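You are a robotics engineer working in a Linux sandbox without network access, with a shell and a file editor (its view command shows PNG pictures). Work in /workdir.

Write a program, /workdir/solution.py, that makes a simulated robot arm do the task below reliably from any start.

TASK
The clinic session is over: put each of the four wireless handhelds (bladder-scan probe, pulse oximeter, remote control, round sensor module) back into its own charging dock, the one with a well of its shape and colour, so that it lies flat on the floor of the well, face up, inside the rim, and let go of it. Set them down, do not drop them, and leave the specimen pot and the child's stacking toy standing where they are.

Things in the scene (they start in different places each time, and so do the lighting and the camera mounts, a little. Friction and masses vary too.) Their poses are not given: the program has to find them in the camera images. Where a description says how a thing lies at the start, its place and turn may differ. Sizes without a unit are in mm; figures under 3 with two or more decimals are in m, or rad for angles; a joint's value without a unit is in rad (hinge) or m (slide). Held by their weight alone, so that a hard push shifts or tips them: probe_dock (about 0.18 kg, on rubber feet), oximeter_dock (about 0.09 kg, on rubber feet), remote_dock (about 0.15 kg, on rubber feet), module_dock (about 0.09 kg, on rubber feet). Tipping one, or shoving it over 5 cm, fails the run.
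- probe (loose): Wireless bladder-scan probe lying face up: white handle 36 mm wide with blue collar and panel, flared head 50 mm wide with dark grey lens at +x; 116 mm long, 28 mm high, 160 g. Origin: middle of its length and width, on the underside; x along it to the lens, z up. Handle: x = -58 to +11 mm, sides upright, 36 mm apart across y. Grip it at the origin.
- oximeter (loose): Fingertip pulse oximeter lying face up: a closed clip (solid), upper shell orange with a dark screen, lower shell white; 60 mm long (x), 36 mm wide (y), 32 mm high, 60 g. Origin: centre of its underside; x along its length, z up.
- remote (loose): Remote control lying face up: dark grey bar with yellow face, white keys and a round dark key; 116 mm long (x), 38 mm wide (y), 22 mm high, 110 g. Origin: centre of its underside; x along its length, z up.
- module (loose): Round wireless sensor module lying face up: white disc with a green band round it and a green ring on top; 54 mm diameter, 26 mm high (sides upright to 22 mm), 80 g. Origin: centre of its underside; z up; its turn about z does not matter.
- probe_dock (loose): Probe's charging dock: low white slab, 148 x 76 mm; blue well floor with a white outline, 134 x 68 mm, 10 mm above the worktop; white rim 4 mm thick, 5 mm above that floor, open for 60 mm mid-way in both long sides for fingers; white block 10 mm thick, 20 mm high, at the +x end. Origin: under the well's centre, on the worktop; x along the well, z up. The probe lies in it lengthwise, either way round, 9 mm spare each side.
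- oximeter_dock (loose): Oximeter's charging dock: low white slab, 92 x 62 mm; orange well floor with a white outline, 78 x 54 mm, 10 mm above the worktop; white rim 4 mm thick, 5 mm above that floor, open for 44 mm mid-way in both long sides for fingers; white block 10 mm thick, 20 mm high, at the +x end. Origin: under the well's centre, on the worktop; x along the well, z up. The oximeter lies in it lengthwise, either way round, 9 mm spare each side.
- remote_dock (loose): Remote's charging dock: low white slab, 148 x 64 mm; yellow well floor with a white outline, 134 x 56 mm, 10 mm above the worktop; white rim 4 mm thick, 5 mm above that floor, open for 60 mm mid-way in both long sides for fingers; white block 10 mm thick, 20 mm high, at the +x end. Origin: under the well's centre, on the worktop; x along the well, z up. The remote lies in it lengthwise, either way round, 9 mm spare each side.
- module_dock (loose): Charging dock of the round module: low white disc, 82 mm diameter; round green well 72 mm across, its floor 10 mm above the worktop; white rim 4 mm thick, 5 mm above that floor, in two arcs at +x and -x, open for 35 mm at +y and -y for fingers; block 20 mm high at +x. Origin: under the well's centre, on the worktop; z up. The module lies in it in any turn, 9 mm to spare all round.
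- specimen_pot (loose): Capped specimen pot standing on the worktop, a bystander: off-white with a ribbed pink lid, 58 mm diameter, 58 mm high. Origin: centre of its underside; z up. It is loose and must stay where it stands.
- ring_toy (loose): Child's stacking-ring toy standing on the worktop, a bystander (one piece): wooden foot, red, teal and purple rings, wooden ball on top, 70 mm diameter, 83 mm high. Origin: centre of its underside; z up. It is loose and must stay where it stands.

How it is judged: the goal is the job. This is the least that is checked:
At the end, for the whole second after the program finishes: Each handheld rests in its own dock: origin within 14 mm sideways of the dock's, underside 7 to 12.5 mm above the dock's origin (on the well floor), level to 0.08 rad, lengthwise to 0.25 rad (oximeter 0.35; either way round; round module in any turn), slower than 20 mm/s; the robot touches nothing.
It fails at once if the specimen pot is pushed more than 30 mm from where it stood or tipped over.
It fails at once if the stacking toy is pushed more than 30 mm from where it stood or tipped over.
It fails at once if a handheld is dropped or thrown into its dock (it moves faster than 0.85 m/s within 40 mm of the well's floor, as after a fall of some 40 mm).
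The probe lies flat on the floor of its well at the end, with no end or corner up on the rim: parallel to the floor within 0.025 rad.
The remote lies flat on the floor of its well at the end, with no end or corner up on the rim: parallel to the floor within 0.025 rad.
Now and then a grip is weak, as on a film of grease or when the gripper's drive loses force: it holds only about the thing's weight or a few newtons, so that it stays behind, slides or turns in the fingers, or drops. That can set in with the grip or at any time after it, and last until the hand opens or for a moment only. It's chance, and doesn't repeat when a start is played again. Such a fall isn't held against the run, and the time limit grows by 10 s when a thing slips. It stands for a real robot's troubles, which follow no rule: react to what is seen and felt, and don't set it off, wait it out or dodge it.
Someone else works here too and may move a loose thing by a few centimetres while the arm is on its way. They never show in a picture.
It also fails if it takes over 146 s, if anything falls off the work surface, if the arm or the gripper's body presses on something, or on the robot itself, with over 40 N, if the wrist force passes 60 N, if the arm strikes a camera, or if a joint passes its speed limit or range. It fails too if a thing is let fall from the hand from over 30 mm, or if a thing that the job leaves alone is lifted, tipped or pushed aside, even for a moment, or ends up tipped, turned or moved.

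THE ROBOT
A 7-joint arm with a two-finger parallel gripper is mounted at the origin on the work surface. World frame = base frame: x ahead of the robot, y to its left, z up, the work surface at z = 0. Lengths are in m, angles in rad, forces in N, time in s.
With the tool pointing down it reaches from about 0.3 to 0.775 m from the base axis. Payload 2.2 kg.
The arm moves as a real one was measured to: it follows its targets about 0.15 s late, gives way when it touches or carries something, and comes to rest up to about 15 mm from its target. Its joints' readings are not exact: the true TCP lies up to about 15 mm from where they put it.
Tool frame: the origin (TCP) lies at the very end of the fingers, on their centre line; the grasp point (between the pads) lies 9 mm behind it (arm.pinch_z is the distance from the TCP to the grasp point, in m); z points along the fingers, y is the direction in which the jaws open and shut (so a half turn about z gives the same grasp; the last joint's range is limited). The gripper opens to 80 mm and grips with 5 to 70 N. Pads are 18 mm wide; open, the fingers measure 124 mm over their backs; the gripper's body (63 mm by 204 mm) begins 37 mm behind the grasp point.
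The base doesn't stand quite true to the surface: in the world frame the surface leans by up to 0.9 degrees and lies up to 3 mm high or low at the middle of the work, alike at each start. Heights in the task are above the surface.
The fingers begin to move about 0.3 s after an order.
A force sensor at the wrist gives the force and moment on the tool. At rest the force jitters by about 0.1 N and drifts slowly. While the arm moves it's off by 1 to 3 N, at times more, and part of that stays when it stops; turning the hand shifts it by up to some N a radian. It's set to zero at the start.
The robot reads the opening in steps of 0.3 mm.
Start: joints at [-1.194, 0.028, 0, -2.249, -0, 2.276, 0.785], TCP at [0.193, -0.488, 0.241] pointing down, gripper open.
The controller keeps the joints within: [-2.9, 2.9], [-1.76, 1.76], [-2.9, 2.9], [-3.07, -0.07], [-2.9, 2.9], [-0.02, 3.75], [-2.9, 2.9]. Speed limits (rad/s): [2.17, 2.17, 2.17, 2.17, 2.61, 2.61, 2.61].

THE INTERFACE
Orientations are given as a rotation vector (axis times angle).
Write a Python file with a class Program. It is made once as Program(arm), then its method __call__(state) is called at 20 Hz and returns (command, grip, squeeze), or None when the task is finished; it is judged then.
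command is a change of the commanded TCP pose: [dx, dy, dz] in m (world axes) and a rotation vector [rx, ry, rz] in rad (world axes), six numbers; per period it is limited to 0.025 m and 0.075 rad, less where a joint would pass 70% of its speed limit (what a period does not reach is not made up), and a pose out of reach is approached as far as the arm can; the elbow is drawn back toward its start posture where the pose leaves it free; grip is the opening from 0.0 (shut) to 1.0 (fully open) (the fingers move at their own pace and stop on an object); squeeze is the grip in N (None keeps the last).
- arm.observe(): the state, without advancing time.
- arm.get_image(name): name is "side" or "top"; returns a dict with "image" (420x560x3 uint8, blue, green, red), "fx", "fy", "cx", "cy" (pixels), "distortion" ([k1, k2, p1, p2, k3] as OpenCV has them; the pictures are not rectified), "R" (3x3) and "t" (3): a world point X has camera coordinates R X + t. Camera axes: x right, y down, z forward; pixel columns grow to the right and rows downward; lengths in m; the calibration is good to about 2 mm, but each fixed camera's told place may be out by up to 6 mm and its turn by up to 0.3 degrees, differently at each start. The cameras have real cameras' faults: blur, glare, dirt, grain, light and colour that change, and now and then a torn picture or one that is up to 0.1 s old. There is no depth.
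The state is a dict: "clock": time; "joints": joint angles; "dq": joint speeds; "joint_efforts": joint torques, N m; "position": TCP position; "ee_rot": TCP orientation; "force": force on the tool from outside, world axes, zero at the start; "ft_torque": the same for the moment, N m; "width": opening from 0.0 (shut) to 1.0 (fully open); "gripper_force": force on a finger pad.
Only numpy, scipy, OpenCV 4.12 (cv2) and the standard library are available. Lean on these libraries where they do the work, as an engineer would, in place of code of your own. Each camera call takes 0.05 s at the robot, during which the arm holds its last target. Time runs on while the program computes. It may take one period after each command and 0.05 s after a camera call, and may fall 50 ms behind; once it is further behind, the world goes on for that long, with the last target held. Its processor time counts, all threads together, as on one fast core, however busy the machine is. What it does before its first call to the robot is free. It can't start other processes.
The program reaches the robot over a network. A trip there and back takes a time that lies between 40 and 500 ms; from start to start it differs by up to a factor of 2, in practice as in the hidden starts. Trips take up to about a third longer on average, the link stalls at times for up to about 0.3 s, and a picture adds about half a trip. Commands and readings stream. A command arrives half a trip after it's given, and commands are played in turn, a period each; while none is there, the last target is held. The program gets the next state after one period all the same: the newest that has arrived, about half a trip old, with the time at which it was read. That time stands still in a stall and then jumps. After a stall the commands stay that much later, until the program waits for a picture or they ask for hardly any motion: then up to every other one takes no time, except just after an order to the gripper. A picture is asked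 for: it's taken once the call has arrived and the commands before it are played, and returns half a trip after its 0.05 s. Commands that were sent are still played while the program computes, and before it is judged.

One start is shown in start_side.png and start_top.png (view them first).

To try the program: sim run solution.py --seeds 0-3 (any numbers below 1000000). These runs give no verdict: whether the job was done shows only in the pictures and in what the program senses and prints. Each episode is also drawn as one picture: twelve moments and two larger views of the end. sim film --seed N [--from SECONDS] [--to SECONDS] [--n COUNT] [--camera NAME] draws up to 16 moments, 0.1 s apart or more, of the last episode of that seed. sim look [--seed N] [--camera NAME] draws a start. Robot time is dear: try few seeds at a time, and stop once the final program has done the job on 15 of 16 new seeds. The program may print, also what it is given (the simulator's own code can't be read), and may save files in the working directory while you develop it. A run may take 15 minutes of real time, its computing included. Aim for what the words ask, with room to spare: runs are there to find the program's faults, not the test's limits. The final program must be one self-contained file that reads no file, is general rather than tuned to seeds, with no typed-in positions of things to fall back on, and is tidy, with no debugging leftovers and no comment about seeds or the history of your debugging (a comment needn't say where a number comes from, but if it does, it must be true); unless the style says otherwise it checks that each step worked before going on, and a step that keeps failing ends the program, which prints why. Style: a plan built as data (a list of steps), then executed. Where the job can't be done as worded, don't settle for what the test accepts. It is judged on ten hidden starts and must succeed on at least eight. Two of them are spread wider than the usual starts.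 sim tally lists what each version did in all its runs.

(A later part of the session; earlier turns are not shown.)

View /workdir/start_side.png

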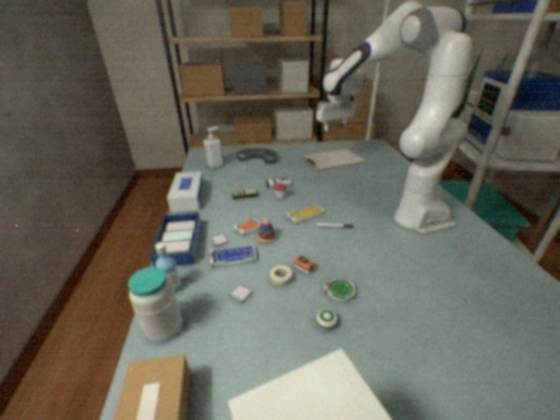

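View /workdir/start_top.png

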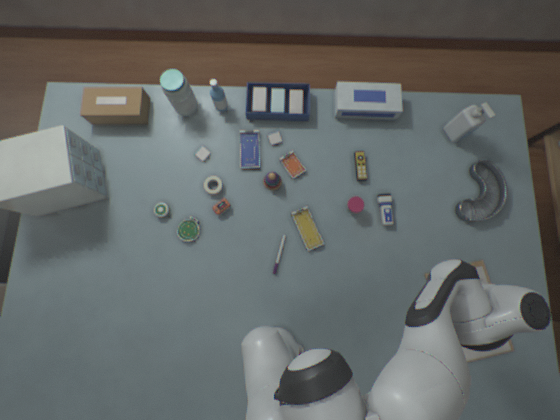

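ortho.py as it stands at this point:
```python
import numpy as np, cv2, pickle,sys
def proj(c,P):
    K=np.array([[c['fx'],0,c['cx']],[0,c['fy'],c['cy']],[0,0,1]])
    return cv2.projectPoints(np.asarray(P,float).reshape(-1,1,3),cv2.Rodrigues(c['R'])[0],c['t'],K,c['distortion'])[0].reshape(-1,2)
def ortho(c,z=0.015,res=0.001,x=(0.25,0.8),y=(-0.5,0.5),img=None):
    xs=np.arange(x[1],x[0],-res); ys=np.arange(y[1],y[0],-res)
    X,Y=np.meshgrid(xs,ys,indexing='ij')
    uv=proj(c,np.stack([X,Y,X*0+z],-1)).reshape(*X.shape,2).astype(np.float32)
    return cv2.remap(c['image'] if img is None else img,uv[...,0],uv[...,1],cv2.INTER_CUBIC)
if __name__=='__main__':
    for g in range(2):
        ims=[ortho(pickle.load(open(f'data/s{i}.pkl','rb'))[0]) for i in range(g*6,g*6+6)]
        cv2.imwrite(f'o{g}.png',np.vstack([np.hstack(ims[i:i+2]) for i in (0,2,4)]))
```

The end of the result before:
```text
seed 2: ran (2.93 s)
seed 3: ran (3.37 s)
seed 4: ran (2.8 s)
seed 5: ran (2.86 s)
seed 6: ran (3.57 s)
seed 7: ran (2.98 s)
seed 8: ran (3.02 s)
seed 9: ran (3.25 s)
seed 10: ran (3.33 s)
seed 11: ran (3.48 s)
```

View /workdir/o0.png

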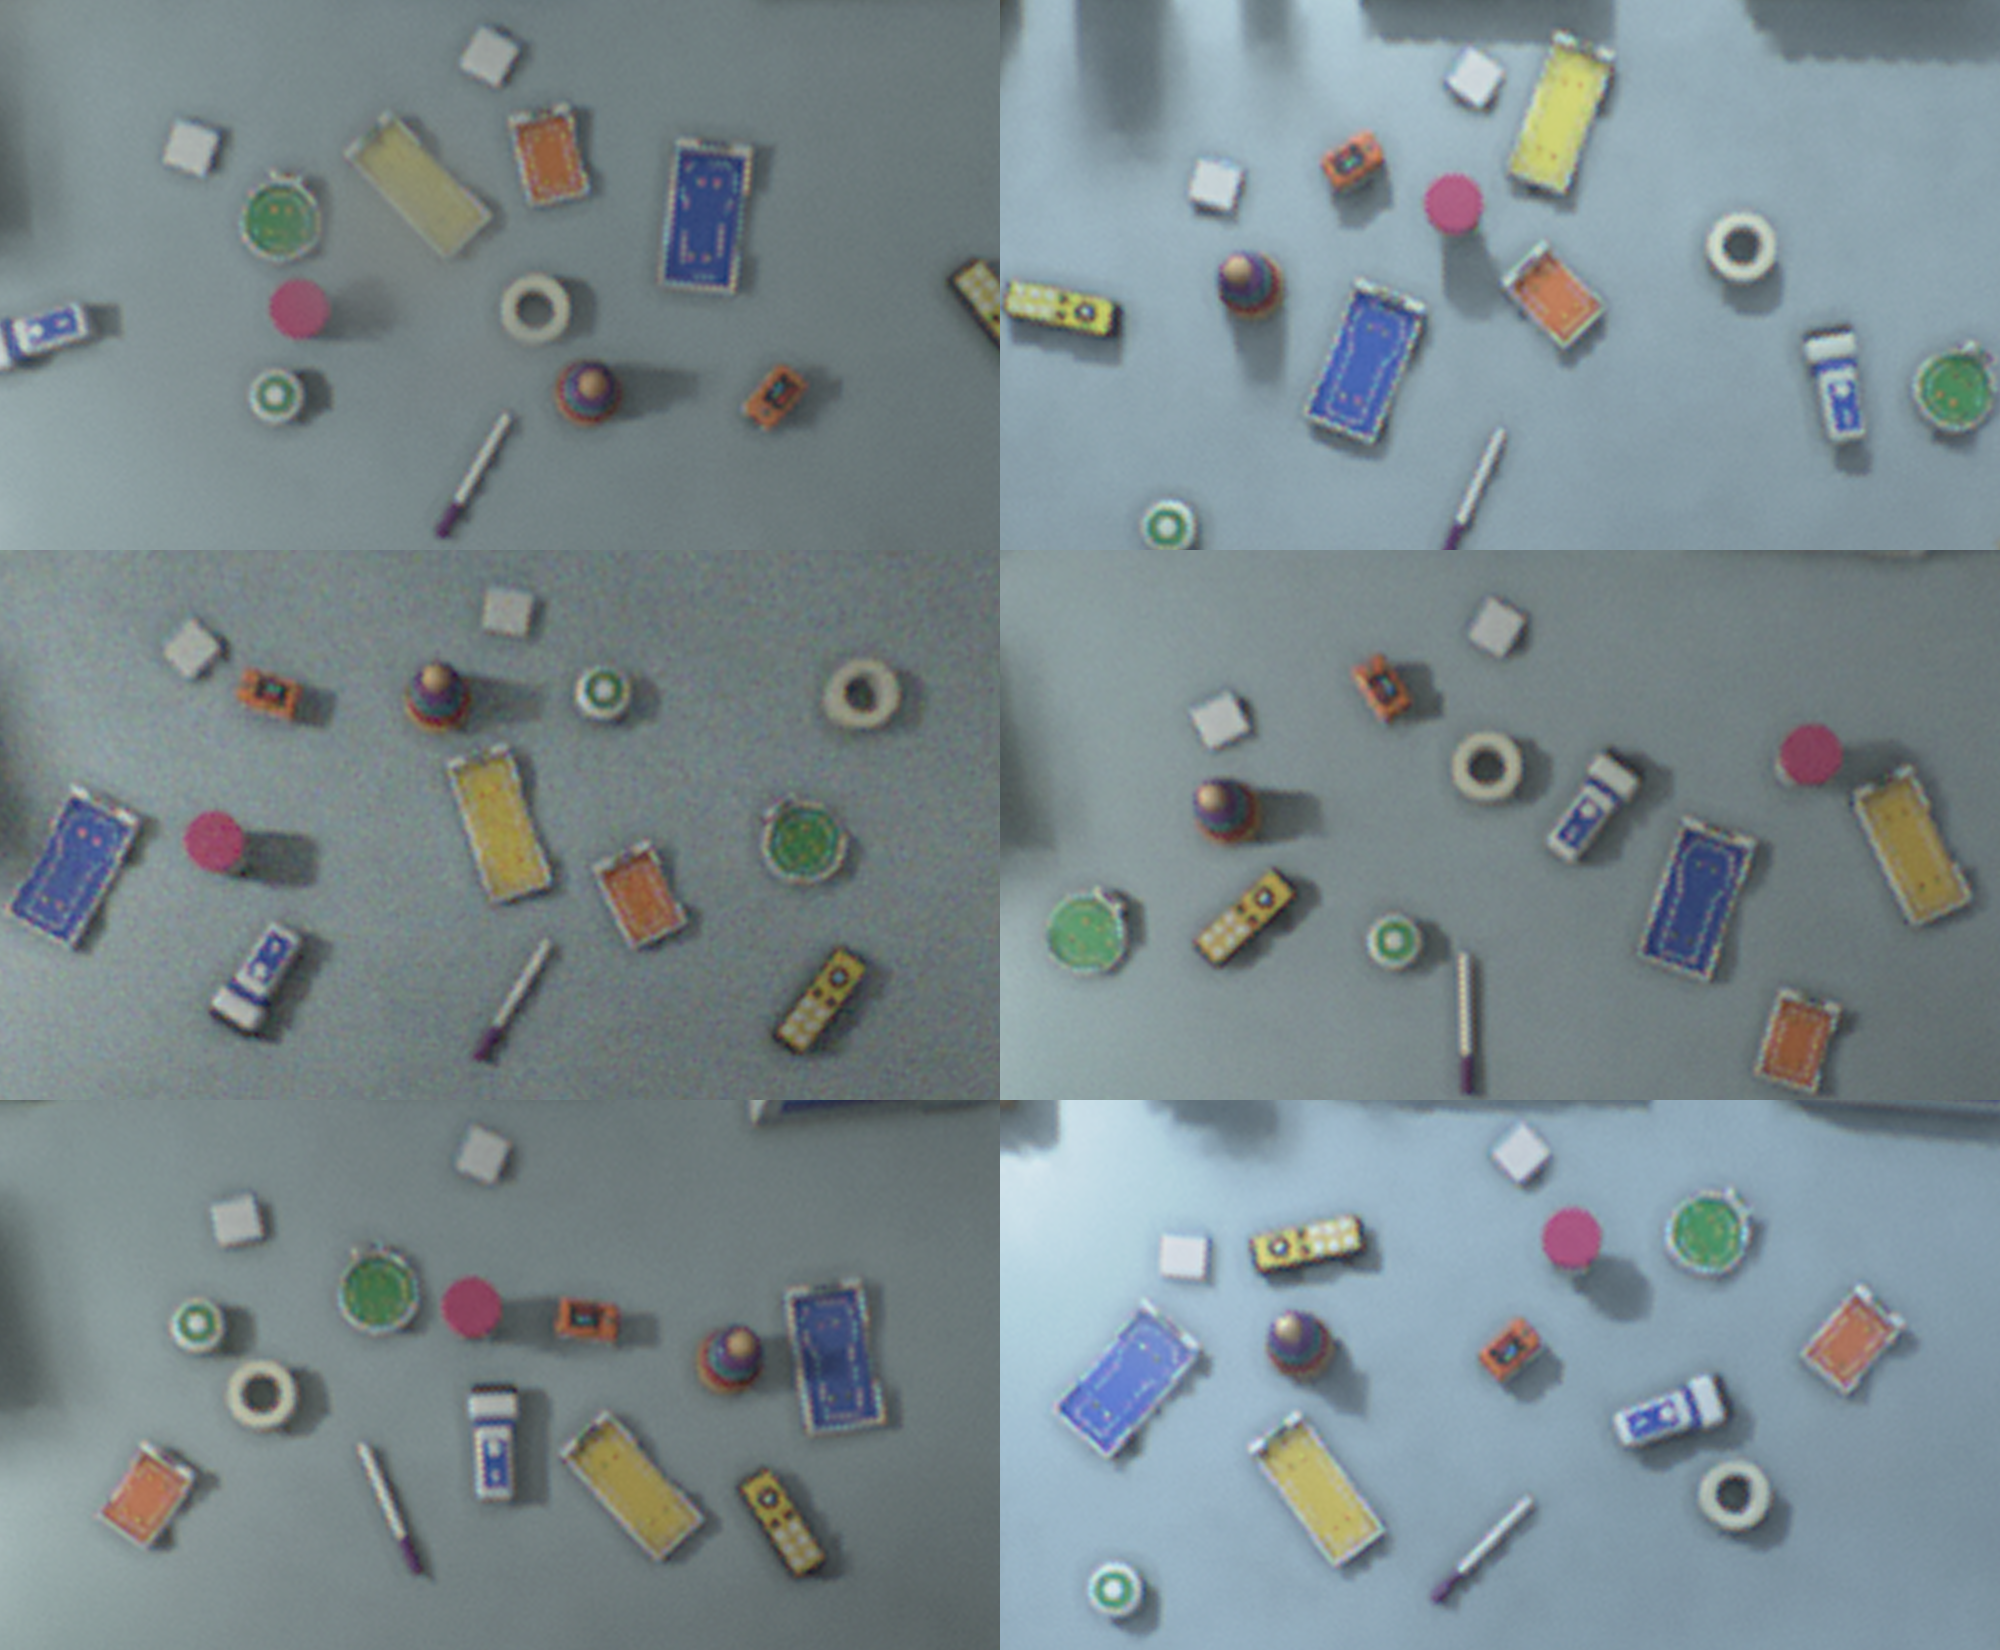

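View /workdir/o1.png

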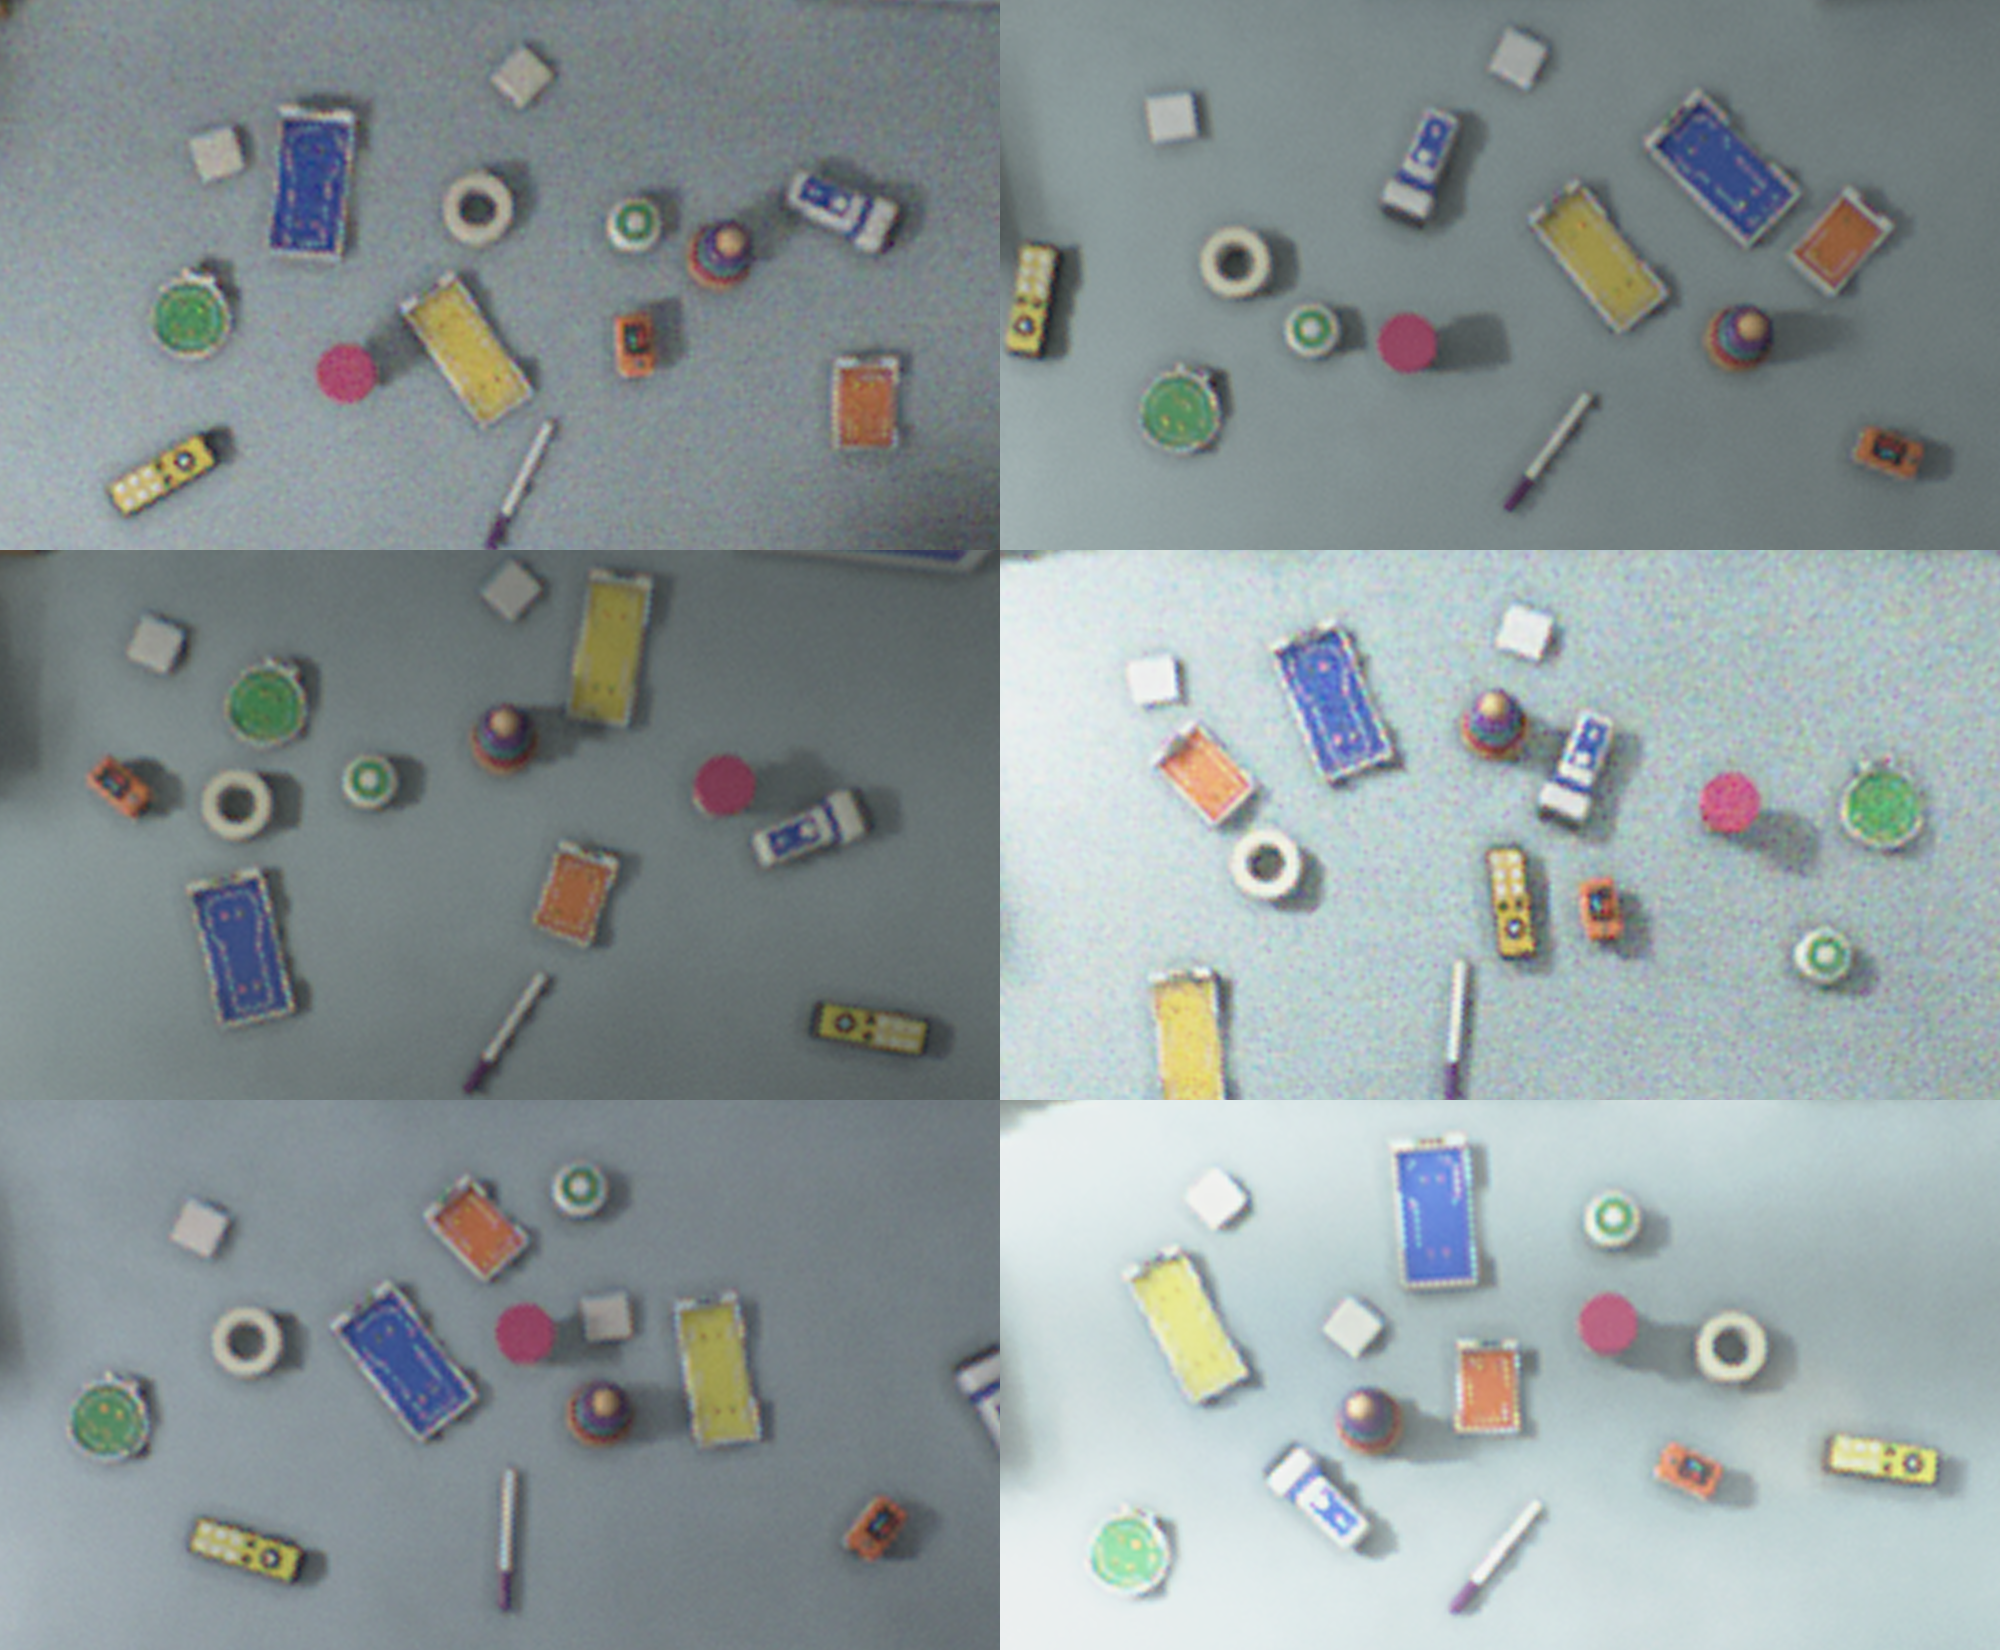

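```bash
cd /workdir; cat > t1.py <<'E'
import numpy as np, pickle
from scipy.spatial.transform import Rotation as Rot
def down(yaw): return Rot.from_euler('z',yaw)*Rot.from_euler('x',np.pi)
class Program:
    def __init__(s, arm):
        s.arm=arm; s.g=s.run(); s.log=[]; s.pics=[]; s.grip=1.; s.p=None
    def __call__(s, st):
        s.st=st
        if s.p is None: s.p=st['position'].copy(); s.R=Rot.from_rotvec(st['ee_rot'])
        s.log.append(dict(st,cmd=s.p.copy(),cmdR=s.R.as_rotvec()))
        c=next(s.g,None)
        if c is None:
            pickle.dump((s.log,s.pics),open('data/t1.pkl','wb')); return None
        s.p=s.p+c[:3]; s.R=Rot.from_rotvec(c[3:])*s.R
        return c,s.grip,40
    def move(s,p,R,v=0.3):
        d=np.array(p)-s.p; r=(R*s.R.inv()).as_rotvec()
        n=int(max(np.linalg.norm(d)/v*1.5,np.linalg.norm(r)/1.1*1.5,0.3)*20)+1
        u=np.linspace(0,1,n+1); u=u*u*(3-2*u)
        for k in np.diff(u): yield np.r_[d*k,r*k]
    def wait(s,t):
        for i in range(int(t*20)): yield np.zeros(6)
    def shot(s):
        for n in ('top','side'):
            im=s.arm.get_image(n); im['name']=n; im['st']=s.arm.observe(); s.pics.append(im)
        print(round(s.st['clock'],2),np.round((s.st['position']-s.p)*1e3,1),np.round((Rot.from_rotvec(s.st['ee_rot'])*s.R.inv()).as_rotvec(),3),s.st['force'].round(1))
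    def run(s):
        s.shot()
        for p,y in [((.42,-.42,.13),-.8),((.6,-.2,.13),0),((.55,0,.13),0),((.55,0,.13),1.2),((.6,.22,.13),.4),((.42,.42,.13),.8),((.36,.12,.13),0)]:
            yield from s.move(p,down(y)); yield from s.wait(1.2); s.shot()
        yield from s.move((.36,.12,.04),down(0)); yield from s.wait(1); s.shot()
        f0=s.st['force'][2]
        while s.st['force'][2]-f0<8 and s.p[2]>-.04: yield np.array([0,0,-.001,0,0,0])
        yield from s.wait(1); s.shot()
        yield from s.move((.36,.12,.04),down(0)); yield from s.wait(1)
        for ax in (0,1):
          for sg in (1,1,1,1,1,-1,-1,-1,-1,-1):
            c=np.zeros(6); c[ax]=sg*.002
            yield c; yield from s.wait(.5)
        s.grip=0; yield from s.wait(2); s.shot()
        s.grip=1; yield from s.wait(2)
E
sim run t1.py --seeds 0; python3 - <<'E'
import pickle,numpy as np,cv2
from ortho import proj
log,pics=pickle.load(open('data/t1.pkl','rb'))
t=[]
for im in pics:
    uv=proj(im,im['st']['position'])[0]
    M=np.array([[4,0,200-4*uv[0]],[0,4,(200 if im['name']=='top' else 260)-4*uv[1]]])
    c=cv2.warpAffine(im['image'],M,(400,400),flags=cv2.INTER_CUBIC); cv2.circle(c,(200,200 if im['name']=='top' else 260),2,(0,0,255),-1); t.append(c)
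t=t[:20]
cv2.imwrite('v.png',np.vstack([np.hstack(t[0:10:2]),np.hstack(t[1:10:2]),np.hstack(t[10:20:2]),np.hstack(t[11:20:2])]))
for l in log[::4]: print(round(l['clock'],2),(l['cmd']*1e3).round(1),((l['position']-l['cmd'])*1e3).round(1),l['force'].round(1),round(l['width'],2))
E
```

View /workdir/v.png

```text
seed 0: ran (47.09 s)
  peaks (forces smoothed over 0.04 s; joint_speed as a share of its limit): {'wrist_N': 16.58, 'joint_speed': 0.54}
  printed:
    0.0 [0. 0. 0.] [0. 0. 0.] [0. 0. 0.]
    2.98 [-2.9  1.7 -0.9] [0.009 0.003 0.006] [-0.3  0.  -0.1]
    6.15 [-0.1 -1.3 -1.6] [-0.012 -0.021 -0.01 ] [-0.6 -0.1 -0.1]
    8.9 [ 2.  -1.5 -3.3] [-0.005  0.019  0.012] [-0.7 -0.2 -0. ]
    12.29 [ 1.9  0.1 -3.1] [ 0.003  0.018 -0.013] [-0.6 -0.7 -0.1]
    15.16 [ 0.5 -1.2 -1.1] [ 0.006 -0.024  0.026] [-0.8 -0.4 -0.1]
    18.23 [ 1.4  1.9 -3.7] [-0.009  0.016  0.006] [-0.8 -0.8 -0. ]
    21.52 [ 0.4  0.3 -1.6] [-0.003  0.022  0.017] [-0.7 -0.1  0.1]
    23.52 [-0.3  0.  -3.5] [-0.011  0.006 -0.007] [-0.7  0.1 -0. ]
    27.86 [-4.  -1.2 12.2] [-0.007  0.009 -0.006] [-6.4 -3.1 15.2]
    43.08 [ 1.9  2.9 -1.7] [ 0.005 -0.008  0.   ] [-0.7 -0.1  0.1]
seed 0 drawn, picture: /workdir/pics/film_13_0.png
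1 run
0.0 [ 193.1 -488.1  239.6] [0. 0. 0.] [0. 0. 0.] 1.0
0.62 [ 206.6 -484.1  233.1] [-13.5  -4.    6.5] [-0. -0.  0.] 1.0
0.83 [ 241.1 -473.7  216.4] [-45.4 -13.2  22.1] [-1.9 -0.7  0.5] 1.0
1.02 [ 287.7 -459.7  193.9] [-69.3 -17.5  35. ] [0.2 0.3 0.4] 1.0
1.21 [ 337.7 -444.7  169.7] [-81.2 -18.6  40.5] [ 0.3  0.7 -0.1] 1.0
1.43 [ 382.2 -431.4  148.3] [-70.7 -11.3  34.9] [ 0.4 -0.4 -0.6] 1.0
1.62 [ 412.2 -422.3  133.8] [-57.4  -7.3  28.9] [-0.   0.8  0.8] 1.0
1.82 [ 420. -420.  130.] [-26.3   1.5  12.8] [ 0.4  0.5 -0.2] 1.0
2.02 [ 420. -420.  130.] [-4.4  5.8  0.6] [ 0.8  0.5 -0.8] 1.0
2.21 [ 420. -420.  130.] [-1.7  3.6 -0.8] [-0.8  0.1  0.1] 1.0
2.43 [ 420. -420.  130.] [-2.5  2.2 -0.6] [-0.4  0.1 -0.2] 1.0
2.62 [ 420. -420.  130.] [-2.5  2.3 -0.8] [-0.2  0.1 -0.2] 1.0
2.83 [ 420. -420.  130.] [-2.7  2.  -0.9] [-0.3  0.1 -0.2] 1.0
3.54 [ 420.6 -419.2  130. ] [-3.7  0.6 -1. ] [-0.2  0.1 -0.2] 1.0
3.75 [ 434.2 -402.6  130. ] [-17.3 -16.   -1. ] [-0.3  0.  -0.2] 1.0
3.92 [ 461.2 -369.6  130. ] [-39.6 -44.3  -1. ] [-1.4 -0.6 -0.3] 1.0
4.15 [ 496.1 -327.   130. ] [-46.1 -56.   -0.6] [-0.3 -1.5 -0.5] 1.0
4.33 [ 533.  -281.8  130. ] [-53.5 -64.1   0.2] [-0.7  0.1  0.2] 1.0
4.55 [ 566.5 -241.   130. ] [-51.1 -54.    1.9] [ 0.2  0.9 -1. ] 1.0
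4.75 [ 590.7 -211.4  130. ] [-41.2 -41.1   2.8] [-1.  -0.9  0.7] 1.0
4.94 [ 600. -200.  130.] [-21.5 -19.    1.7] [0.5 0.5 0.7] 1.0
5.14 [ 600. -200.  130.] [-3.1  1.5  0.5] [-1.1  0.3 -1.3] 1.0
5.34 [ 600. -200.  130.] [ 0.4  2.7 -0.3] [-0.5 -0.  -0.1] 1.0
5.55 [ 600. -200.  130.] [-0.5 -0.5 -0.8] [-0.7 -0.3  0.2] 1.0
5.75 [ 600. -200.  130.] [-0.1 -0.2 -1.1] [-0.5 -0.2 -0.1] 1.0
5.95 [ 600. -200.  130.] [-0.2 -1.1 -1.4] [-0.4 -0.2 -0. ] 1.0
6.15 [ 600. -200.  130.] [-0.1 -1.3 -1.6] [-0.6 -0.1 -0.1] 1.0
6.85 [ 595.2 -181.   130. ] [  5.  -20.3  -1.9] [-0.5 -0.1 -0. ] 1.0
7.03 [ 583.8 -135.   130. ] [ 17.7 -62.1  -2.1] [-0.3 -2.   0.6] 1.0
7.25 [569.7 -78.7 130. ] [ 29.  -80.6  -8. ] [-0.5 -0.5 -1.1] 1.0
7.44 [557.2 -28.6 130. ] [ 29.1 -77.1  -7.3] [-1.   1.  -0.4] 1.0
7.63 [550.3  -1.3 130. ] [ 20.4 -50.8  -4.9] [-1.1  0.2 -0.3] 1.0
7.83 [550.   0. 130.] [  7.6 -11.   -4.1] [-0.7  1.5 -0.4] 1.0
8.04 [550.   0. 130.] [ 1.9  2.  -2.8] [-0.9  0.5  0. ] 1.0
8.25 [550.   0. 130.] [ 1.9 -2.5 -2.8] [-0.7 -0.6  0.1] 1.0
8.45 [550.   0. 130.] [ 2.  -1.6 -2.9] [-0.8 -0.1  0.2] 1.0
8.65 [550.   0. 130.] [ 2.  -1.4 -3.1] [-0.6 -0.4 -0.2] 1.0
8.84 [550.   0. 130.] [ 2.  -1.5 -3.3] [-0.6 -0.2 -0. ] 1.0
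9.58 [550.   0. 130.] [ 2.1 -1.4 -3.6] [-0.7 -0.3  0. ] 1.0
9.78 [550.   0. 130.] [ 2.1 -1.4 -3.6] [-0.7 -0.4  0.1] 1.0
9.97 [550.   0. 130.] [ 2.1 -0.8 -3.6] [-1.2 -0.1 -0.1] 1.0
10.19 [550.   0. 130.] [ 2.1 -0.8 -3.5] [-0.9  0.4  0.2] 1.0
10.38 [550.   0. 130.] [ 2.1 -0.7 -3.5] [-0.8 -0.7 -0.3] 1.0
10.58 [550.   0. 130.] [ 2.2  0.1 -3.2] [-0.8 -0.6  0.4] 1.0
10.79 [550.   0. 130.] [ 2.4  0.3 -2.7] [-1.7 -1.5  0.2] 1.0
10.99 [550.   0. 130.] [ 2.4  0.8 -2.4] [-0.7 -0.8 -0.2] 1.0
11.18 [550.  -0. 130.] [ 2.3  1.1 -2.3] [-1.  -0.6 -0.5] 1.0
11.37 [550.  -0. 130.] [ 2.3  1.1 -2.4] [-0.8 -0.9 -0. ] 1.0
11.57 [550.  -0. 130.] [ 2.2  1.1 -2.4] [-0.6 -0.8 -0. ] 1.0
11.78 [550.  -0. 130.] [ 2.2  1.1 -2.4] [-0.5 -0.8 -0. ] 1.0
11.97 [550.  -0. 130.] [ 2.1  0.4 -2.6] [-0.4 -1.  -0.1] 1.0
12.18 [550.  -0. 130.] [ 2.   0.2 -2.9] [-0.5 -0.7 -0. ] 1.0
12.89 [551.1   4.7 130. ] [ 0.7 -5.2 -3.5] [-0.6 -0.8 -0. ] 1.0
13.11 [558.4  37.1 130. ] [ -6.6 -37.   -3.5] [-0.5 -1.2 -0. ] 1.0
13.31 [570.1  88.6 130. ] [-17.3 -68.3  -2.6] [-0.6 -2.4 -0.8] 1.0
13.51 [583.  145.3 130. ] [-23.5 -76.9   3.2] [-1.2 -0.1 -0.1] 1.0
13.68 [593.9 193.3 130. ] [-24.9 -81.7   4.3] [-0.4 -0.9  0.5] 1.0
13.9 [599.7 218.8 130. ] [-16.2 -45.6   2.6] [-1.5 -0.9  0.1] 1.0
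14.1 [600. 220. 130.] [-6.6 -8.2  1.4] [-0.9  1.1  1. ] 1.0
14.29 [600. 220. 130.] [-1.   1.7 -0.7] [-0.5  0.4  0.1] 1.0
14.51 [600. 220. 130.] [ 0.8 -1.9 -1.1] [-0.6 -0.5  0.1] 1.0
14.67 [600. 220. 130.] [ 0.7 -1.5 -1. ] [-0.8 -0.5  0. ] 1.0
14.91 [600. 220. 130.] [ 0.5 -1.2 -1. ] [-0.8 -0.4 -0.1] 1.0
15.11 [600. 220. 130.] [ 0.5 -1.2 -1.1] [-0.7 -0.3 -0.1] 1.0
15.81 [593.8 226.9 130. ] [ 6.7 -8.1 -1.1] [-0.7 -0.6 -0. ] 1.0
16.03 [570.  253.4 130. ] [ 29.4 -32.1  -1.2] [-0.1 -1.3  0.2] 1.0
16.23 [534.7 292.5 130. ] [ 54.  -50.8  -3.3] [ 0.8 -1.7 -0.2] 1.0
16.4 [495.1 336.6 130. ] [ 65.9 -58.8  -7.3] [-1.4 -1.5  0.3] 1.0
16.62 [458.  377.7 130. ] [ 57.5 -52.   -5.1] [-2.2  0.7 -0.8] 1.0
16.82 [430.7 408.1 130. ] [ 50.2 -49.3  -3.1] [ 0.4 -0.4  1. ] 1.0
17.02 [420. 420. 130.] [ 25.3 -23.2  -3.5] [-1.5 -0.1  0.5] 1.0
17.23 [420. 420. 130.] [ 2.   1.1 -3.3] [-1.2 -0.1 -0.2] 1.0
17.43 [420. 420. 130.] [-0.8  3.9 -3.3] [-0.9 -0.6 -0.3] 1.0
17.62 [420. 420. 130.] [ 0.8  2.3 -3.4] [-0.7 -0.6 -0.3] 1.0
17.82 [420. 420. 130.] [ 0.9  2.2 -3.6] [-0.7 -0.6 -0.1] 1.0
18.01 [420. 420. 130.] [ 1.1  2.2 -3.7] [-0.8 -0.5 -0.1] 1.0
18.23 [420. 420. 130.] [ 1.4  1.9 -3.7] [-0.8 -0.8 -0. ] 1.0
18.98 [417.3 406.3 130. ] [ 4.6 15.2 -3.7] [-0.6 -0.7 -0. ] 1.0
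19.18 [410.1 370.4 130. ] [12.2 47.4 -4.4] [-1.2  0.4  0.6] 1.0
19.38 [400.  319.9 130. ] [20.6 72.8 -7.7] [-0.6 -0.1 -0.7] 1.0
19.57 [388.5 262.7 130. ] [25.2 87.2 -8.5] [-0.3 -0.3 -0. ] 1.0
19.78 [377.3 206.5 130. ] [25.6 83.6 -7.9] [-0.7 -0.7 -0.5] 1.0
19.98 [367.8 159.  130. ] [23.2 76.  -7.2] [-0.6 -1.1 -0.1] 1.0
20.18 [361.6 127.9 130. ] [17.  52.9 -6.6] [-1.  -1.6  0.6] 1.0
20.38 [360. 120. 130.] [ 7.5 19.4 -5. ] [-0.5 -0.9  0.1] 1.0
20.57 [360. 120. 130.] [ 1.7  1.4 -3.1] [-0.8 -1.  -0. ] 1.0
20.78 [360. 120. 130.] [ 0.5 -0.3 -1.7] [-0.7 -0.2  0. ] 1.0
20.96 [360. 120. 130.] [ 0.4  0.3 -1.7] [-0.6 -0.1  0. ] 1.0
21.18 [360. 120. 130.] [ 0.3  0.5 -1.6] [-0.7 -0.   0.1] 1.0
21.38 [360. 120. 130.] [ 0.4  0.3 -1.6] [-0.7 -0.   0. ] 1.0
22.1 [360.  120.  126.9] [0.5 0.1 1.5] [-0.7  0.   0.2] 1.0
22.15 [360.  120.   77.5] [ 0.5  0.1 50.9] [-0.7  0.1 -0. ] 1.0
22.51 [360. 120.  40.] [-0.8 -0.3 87.2] [-0.5  0.1  0.3] 1.0
22.71 [360. 120.  40.] [-4.9 -1.8 68. ] [-0.3 -0.2  2.1] 1.0
22.89 [360. 120.  40.] [-10.6  -2.3  19.7] [-0.8  0.9 -1.5] 1.0
23.12 [360. 120.  40.] [-3.8 -1.3 -5.9] [-0.5  0.2 -0.9] 1.0
23.32 [360. 120.  40.] [-0.3 -0.3 -3.6] [-0.5  0.1  0.1] 1.0
23.52 [360. 120.  40.] [-0.3  0.  -3.5] [-0.7  0.1 -0. ] 1.0
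24.5 [360. 120.  36.] [-0.3  0.1  0.4] [-0.6 -0.2 -0.1] 1.0
24.76 [360. 120.  32.] [-0.4  0.2  4.4] [-0.8 -0.1 -0.1] 1.0
24.96 [360. 120.  28.] [-0.6  0.2  8.2] [-0.7  0.   0. ] 1.0
25.16 [360. 120.  24.] [-2.3 -0.3  9.3] [-0.7 -0.4  0.2] 1.0
25.35 [360. 120.  20.] [-3.3 -0.7  9.3] [-1.1 -0.2  0.1] 1.0
25.55 [360. 120.  16.] [-4.2 -1.   9.4] [-0.5 -0.3 -0. ] 1.0
25.74 [360. 120.  12.] [-4.5 -1.1 10. ] [-0.8  0.   0.5] 1.0
25.78 [360. 120.   8.] [-4.4 -1.1 13.2] [-0.7  0.1  0.2] 1.0
26.16 [360. 120.   4.] [-4.2 -1.1 10.2] [-0.4 -0.4 -0.3] 1.0
26.35 [360. 120.  -0.] [-4.1 -1.  11.7] [-0.6 -0.4  0.1] 1.0
26.56 [360. 120.  -4.] [-4.3 -1.1 11.7] [-0.6 -0.  -0. ] 1.0
26.75 [360. 120.  -8.] [-4.2 -1.2 11.7] [-0.7 -0.4 -0.1] 1.0
26.92 [360. 120. -10.] [-4.1 -1.1 12.4] [-3.9 -1.9  7.5] 1.0
27.14 [360. 120. -10.] [-4.1 -1.2 12.3] [-6.  -3.  13.6] 1.0
27.36 [360. 120. -10.] [-4.  -1.2 12.2] [-6.4 -3.  15.2] 1.0
27.55 [360. 120. -10.] [-4.  -1.2 12.2] [-6.4 -3.  15.3] 1.0
27.75 [360. 120. -10.] [-4.  -1.2 12.2] [-6.4 -3.  15.3] 1.0
28.84 [ 3.6e+02  1.2e+02 -1.0e-01] [-4.  -1.2  2.3] [-6.3 -2.9 15.2] 1.0
28.99 [360.  120.   37.2] [ -4.   -1.2 -35.1] [-6.2 -3.1 15.2] 1.0
29.22 [360. 120.  40.] [  1.6   0.9 -31.7] [-0.4 -1.  -1.1] 1.0
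29.42 [360. 120.  40.] [ 8.9  4.4 -7.1] [-0.1 -0.2  1.9] 1.0
29.62 [360. 120.  40.] [ 3.3  2.8 -1.2] [-1.2  0.4 -0.5] 1.0
29.83 [360. 120.  40.] [ 2.3  2.5 -1.6] [-0.5 -0.  -0.2] 1.0
30.03 [360. 120.  40.] [ 2.3  2.5 -1.6] [-0.6 -0.1 -0.1] 1.0
30.15 [362. 120.  40.] [ 0.3  2.5 -1.6] [-0.6 -0.1  0. ] 1.0
30.41 [362. 120.  40.] [ 0.4  2.2 -1.6] [-0.4 -0.1 -0.1] 1.0
30.63 [362. 120.  40.] [ 0.6  1.7 -1.6] [-0.6 -0.2 -0.1] 1.0
30.82 [364. 120.  40.] [-1.4  1.7 -1.6] [-0.5 -0.1  0. ] 1.0
31.02 [364. 120.  40.] [-0.8  1.4 -1.4] [-0.5 -0.1  0. ] 1.0
31.23 [366. 120.  40.] [-2.4  1.2 -1.2] [-0.5 -0.1  0.1] 1.0
31.43 [366. 120.  40.] [-2.4  1.2 -1.2] [-0.6 -0.2  0. ] 1.0
31.62 [366. 120.  40.] [-0.3  1.2 -0.5] [-0.6 -0.   0.3] 1.0
31.82 [368. 120.  40.] [-2.2  1.1 -0.4] [-0.5 -0.1  0.2] 1.0
32.02 [368. 120.  40.] [-1.9  1.2 -0.3] [-1.  -0.   0.1] 1.0
32.21 [368. 120.  40.] [-0.3  1.1  0.3] [-0.5 -0.2  0.1] 1.0
32.4 [370. 120.  40.] [-2.3  1.   0.3] [-0.7 -0.   0. ] 1.0
32.63 [370. 120.  40.] [-1.2  1.   0.7] [-0.4 -0.4  0.2] 1.0
32.83 [370. 120.  40.] [-0.4  0.8  1. ] [-0.7 -0.2  0.2] 1.0
33.03 [368. 120.  40.] [1.5 0.8 0.9] [-0.8 -0.2  0.2] 1.0
33.23 [368. 120.  40.] [1.2 0.8 0.8] [-0.6 -0.1  0.3] 1.0
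33.42 [366. 120.  40.] [3.2 0.8 0.8] [-0.6 -0.1  0.2] 1.0
33.63 [366. 120.  40.] [3.2 0.8 0.8] [-0.5 -0.   0.2] 1.0
33.83 [366. 120.  40.] [2.9 0.8 0.7] [-0.5 -0.1  0.1] 1.0
34.03 [364. 120.  40.] [4.9 0.8 0.7] [-0.7 -0.1  0.1] 1.0
34.23 [364. 120.  40.] [4.4 0.8 0.5] [-0.5 -0.3  0.2] 1.0
34.39 [364. 120.  40.] [ 2.7  0.7 -0.2] [-0.7 -0.3 -0.1] 1.0
34.62 [362. 120.  40.] [ 4.7  0.7 -0.2] [-0.5 -0.2  0. ] 1.0
34.83 [362. 120.  40.] [ 4.1  0.6 -0.4] [-0.3  0.1  0.3] 1.0
35.02 [362. 120.  40.] [ 2.8  0.5 -1. ] [-0.6 -0.1 -0.1] 1.0
35.23 [360. 120.  40.] [ 4.8  0.5 -1. ] [-0.4 -0.1 -0. ] 1.0
35.43 [360. 120.  40.] [ 3.2  0.4 -1.5] [-0.6 -0.5 -0.1] 1.0
35.63 [360. 122.  40.] [ 2.8 -1.6 -1.7] [-0.5 -0.3  0.1] 1.0
35.83 [360. 122.  40.] [ 2.8 -1.6 -1.7] [-0.5 -0.3  0. ] 1.0
36.02 [360. 122.  40.] [ 2.3 -0.3 -1.7] [-0.6 -0.2  0.4] 1.0
36.22 [360. 124.  40.] [ 2.3 -2.2 -1.7] [-0.5 -0.2  0.3] 1.0
36.41 [360. 124.  40.] [ 2.3 -2.1 -1.7] [-0.5 -0.2 -0.1] 1.0
36.62 [360. 124.  40.] [ 1.9 -0.9 -1.7] [-0.7  0.1  0.2] 1.0
36.83 [360. 126.  40.] [ 1.9 -2.9 -1.7] [-0.5 -0.   0.1] 1.0
37.03 [360. 126.  40.] [ 1.7 -2.3 -1.7] [-0.4 -0.4 -0.1] 1.0
37.23 [360. 126.  40.] [ 1.4 -1.6 -1.7] [-0.5 -0.3  0.1] 1.0
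37.43 [360. 128.  40.] [ 1.4 -3.6 -1.7] [-0.6 -0.2  0.2] 1.0
37.61 [360. 128.  40.] [ 1.1 -2.7 -1.7] [-0.6 -0.2 -0.2] 1.0
37.83 [360. 130.  40.] [ 0.9 -4.1 -1.7] [-0.7 -0.3  0.2] 1.0
38.02 [360. 130.  40.] [ 0.9 -4.1 -1.7] [-0.7 -0.3  0.1] 1.0
38.23 [360. 130.  40.] [ 0.3 -2.5 -1.7] [-0.8 -0.3  0.2] 1.0
38.4 [360. 128.  40.] [ 0.2 -0.2 -1.7] [-0.5 -0.4  0.1] 1.0
38.63 [360. 128.  40.] [ 0.2 -0.2 -1.7] [-0.5 -0.2  0. ] 1.0
38.81 [360. 128.  40.] [ 0.2 -0.2 -1.7] [-0.5 -0.3  0. ] 1.0
39.02 [360. 126.  40.] [ 0.2  1.8 -1.7] [-0.4 -0.2  0. ] 1.0
39.23 [360. 126.  40.] [ 0.2  1.8 -1.7] [-0.5 -0.2 -0. ] 1.0
39.42 [360. 126.  40.] [ 0.2  1.8 -1.7] [-0.4 -0.3  0.1] 1.0
39.61 [360. 124.  40.] [ 0.2  3.8 -1.7] [-0.4 -0.2  0. ] 1.0
39.81 [360. 124.  40.] [ 0.6  2.8 -1.7] [-0.8 -0.5 -0. ] 1.0
40.03 [360. 122.  40.] [ 0.8  4.2 -1.7] [-0.6  0.1 -0. ] 1.0
40.23 [360. 122.  40.] [ 0.8  4.2 -1.7] [-0.5  0.  -0. ] 1.0
40.41 [360. 122.  40.] [ 1.2  2.9 -1.7] [-0.7 -0.   0.1] 1.0
40.63 [360. 120.  40.] [ 1.4  4.5 -1.7] [-0.7  0.1  0.2] 1.0
40.81 [360. 120.  40.] [ 1.4  4.5 -1.7] [-0.7  0.2  0.1] 1.0
41.02 [360. 120.  40.] [ 1.9  3.  -1.7] [-0.7 -0.   0.1] 1.0
41.22 [360. 120.  40.] [ 1.9  2.9 -1.7] [-0.7 -0.1  0. ] 1.0
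41.43 [360. 120.  40.] [ 1.9  2.9 -1.7] [-0.6  0.  -0. ] 1.0
41.63 [360. 120.  40.] [ 1.9  2.9 -1.7] [-0.7  0.1  0. ] 0.93
41.83 [360. 120.  40.] [ 1.9  2.9 -1.7] [-0.7  0.   0.1] 0.7
42.03 [360. 120.  40.] [ 1.9  2.9 -1.7] [-0.7  0.   0.1] 0.45
42.23 [360. 120.  40.] [ 1.9  2.9 -1.7] [-0.6 -0.   0.2] 0.19
42.43 [360. 120.  40.] [ 1.9  2.9 -1.7] [-0.6 -0.   0.1] 0.01
42.62 [360. 120.  40.] [ 1.9  2.9 -1.7] [-0.7 -0.1  0.1] 0.0
42.79 [360. 120.  40.] [ 1.9  2.9 -1.7] [-0.6 -0.1  0. ] 0.0
43.02 [360. 120.  40.] [ 1.9  2.9 -1.7] [-0.7 -0.1  0.1] 0.0
43.76 [360. 120.  40.] [ 1.9  2.9 -1.7] [-0.7  0.   0.1] 0.0
43.88 [360. 120.  40.] [ 1.9  2.9 -1.7] [-0.6 -0.1  0.1] 0.0
44.14 [360. 120.  40.] [ 1.9  2.9 -1.7] [-0.7  0.1  0.1] 0.06
44.36 [360. 120.  40.] [ 1.9  2.9 -1.7] [-0.7 -0.1  0. ] 0.33
44.52 [360. 120.  40.] [ 1.9  2.9 -1.7] [-0.7  0.  -0. ] 0.53
44.76 [360. 120.  40.] [ 1.9  2.9 -1.7] [-0.7 -0.   0.1] 0.82
44.96 [360. 120.  40.] [ 1.9  2.9 -1.7] [-0.8 -0.1  0.1] 0.99
45.14 [360. 120.  40.] [ 1.9  2.9 -1.7] [-0.8 -0.   0.1] 1.0
45.35 [360. 120.  40.] [ 1.9  2.9 -1.7] [-0.8 -0.1  0.2] 1.0
45.56 [360. 120.  40.] [ 1.9  2.9 -1.7] [-0.7 -0.1  0. ] 1.0
```

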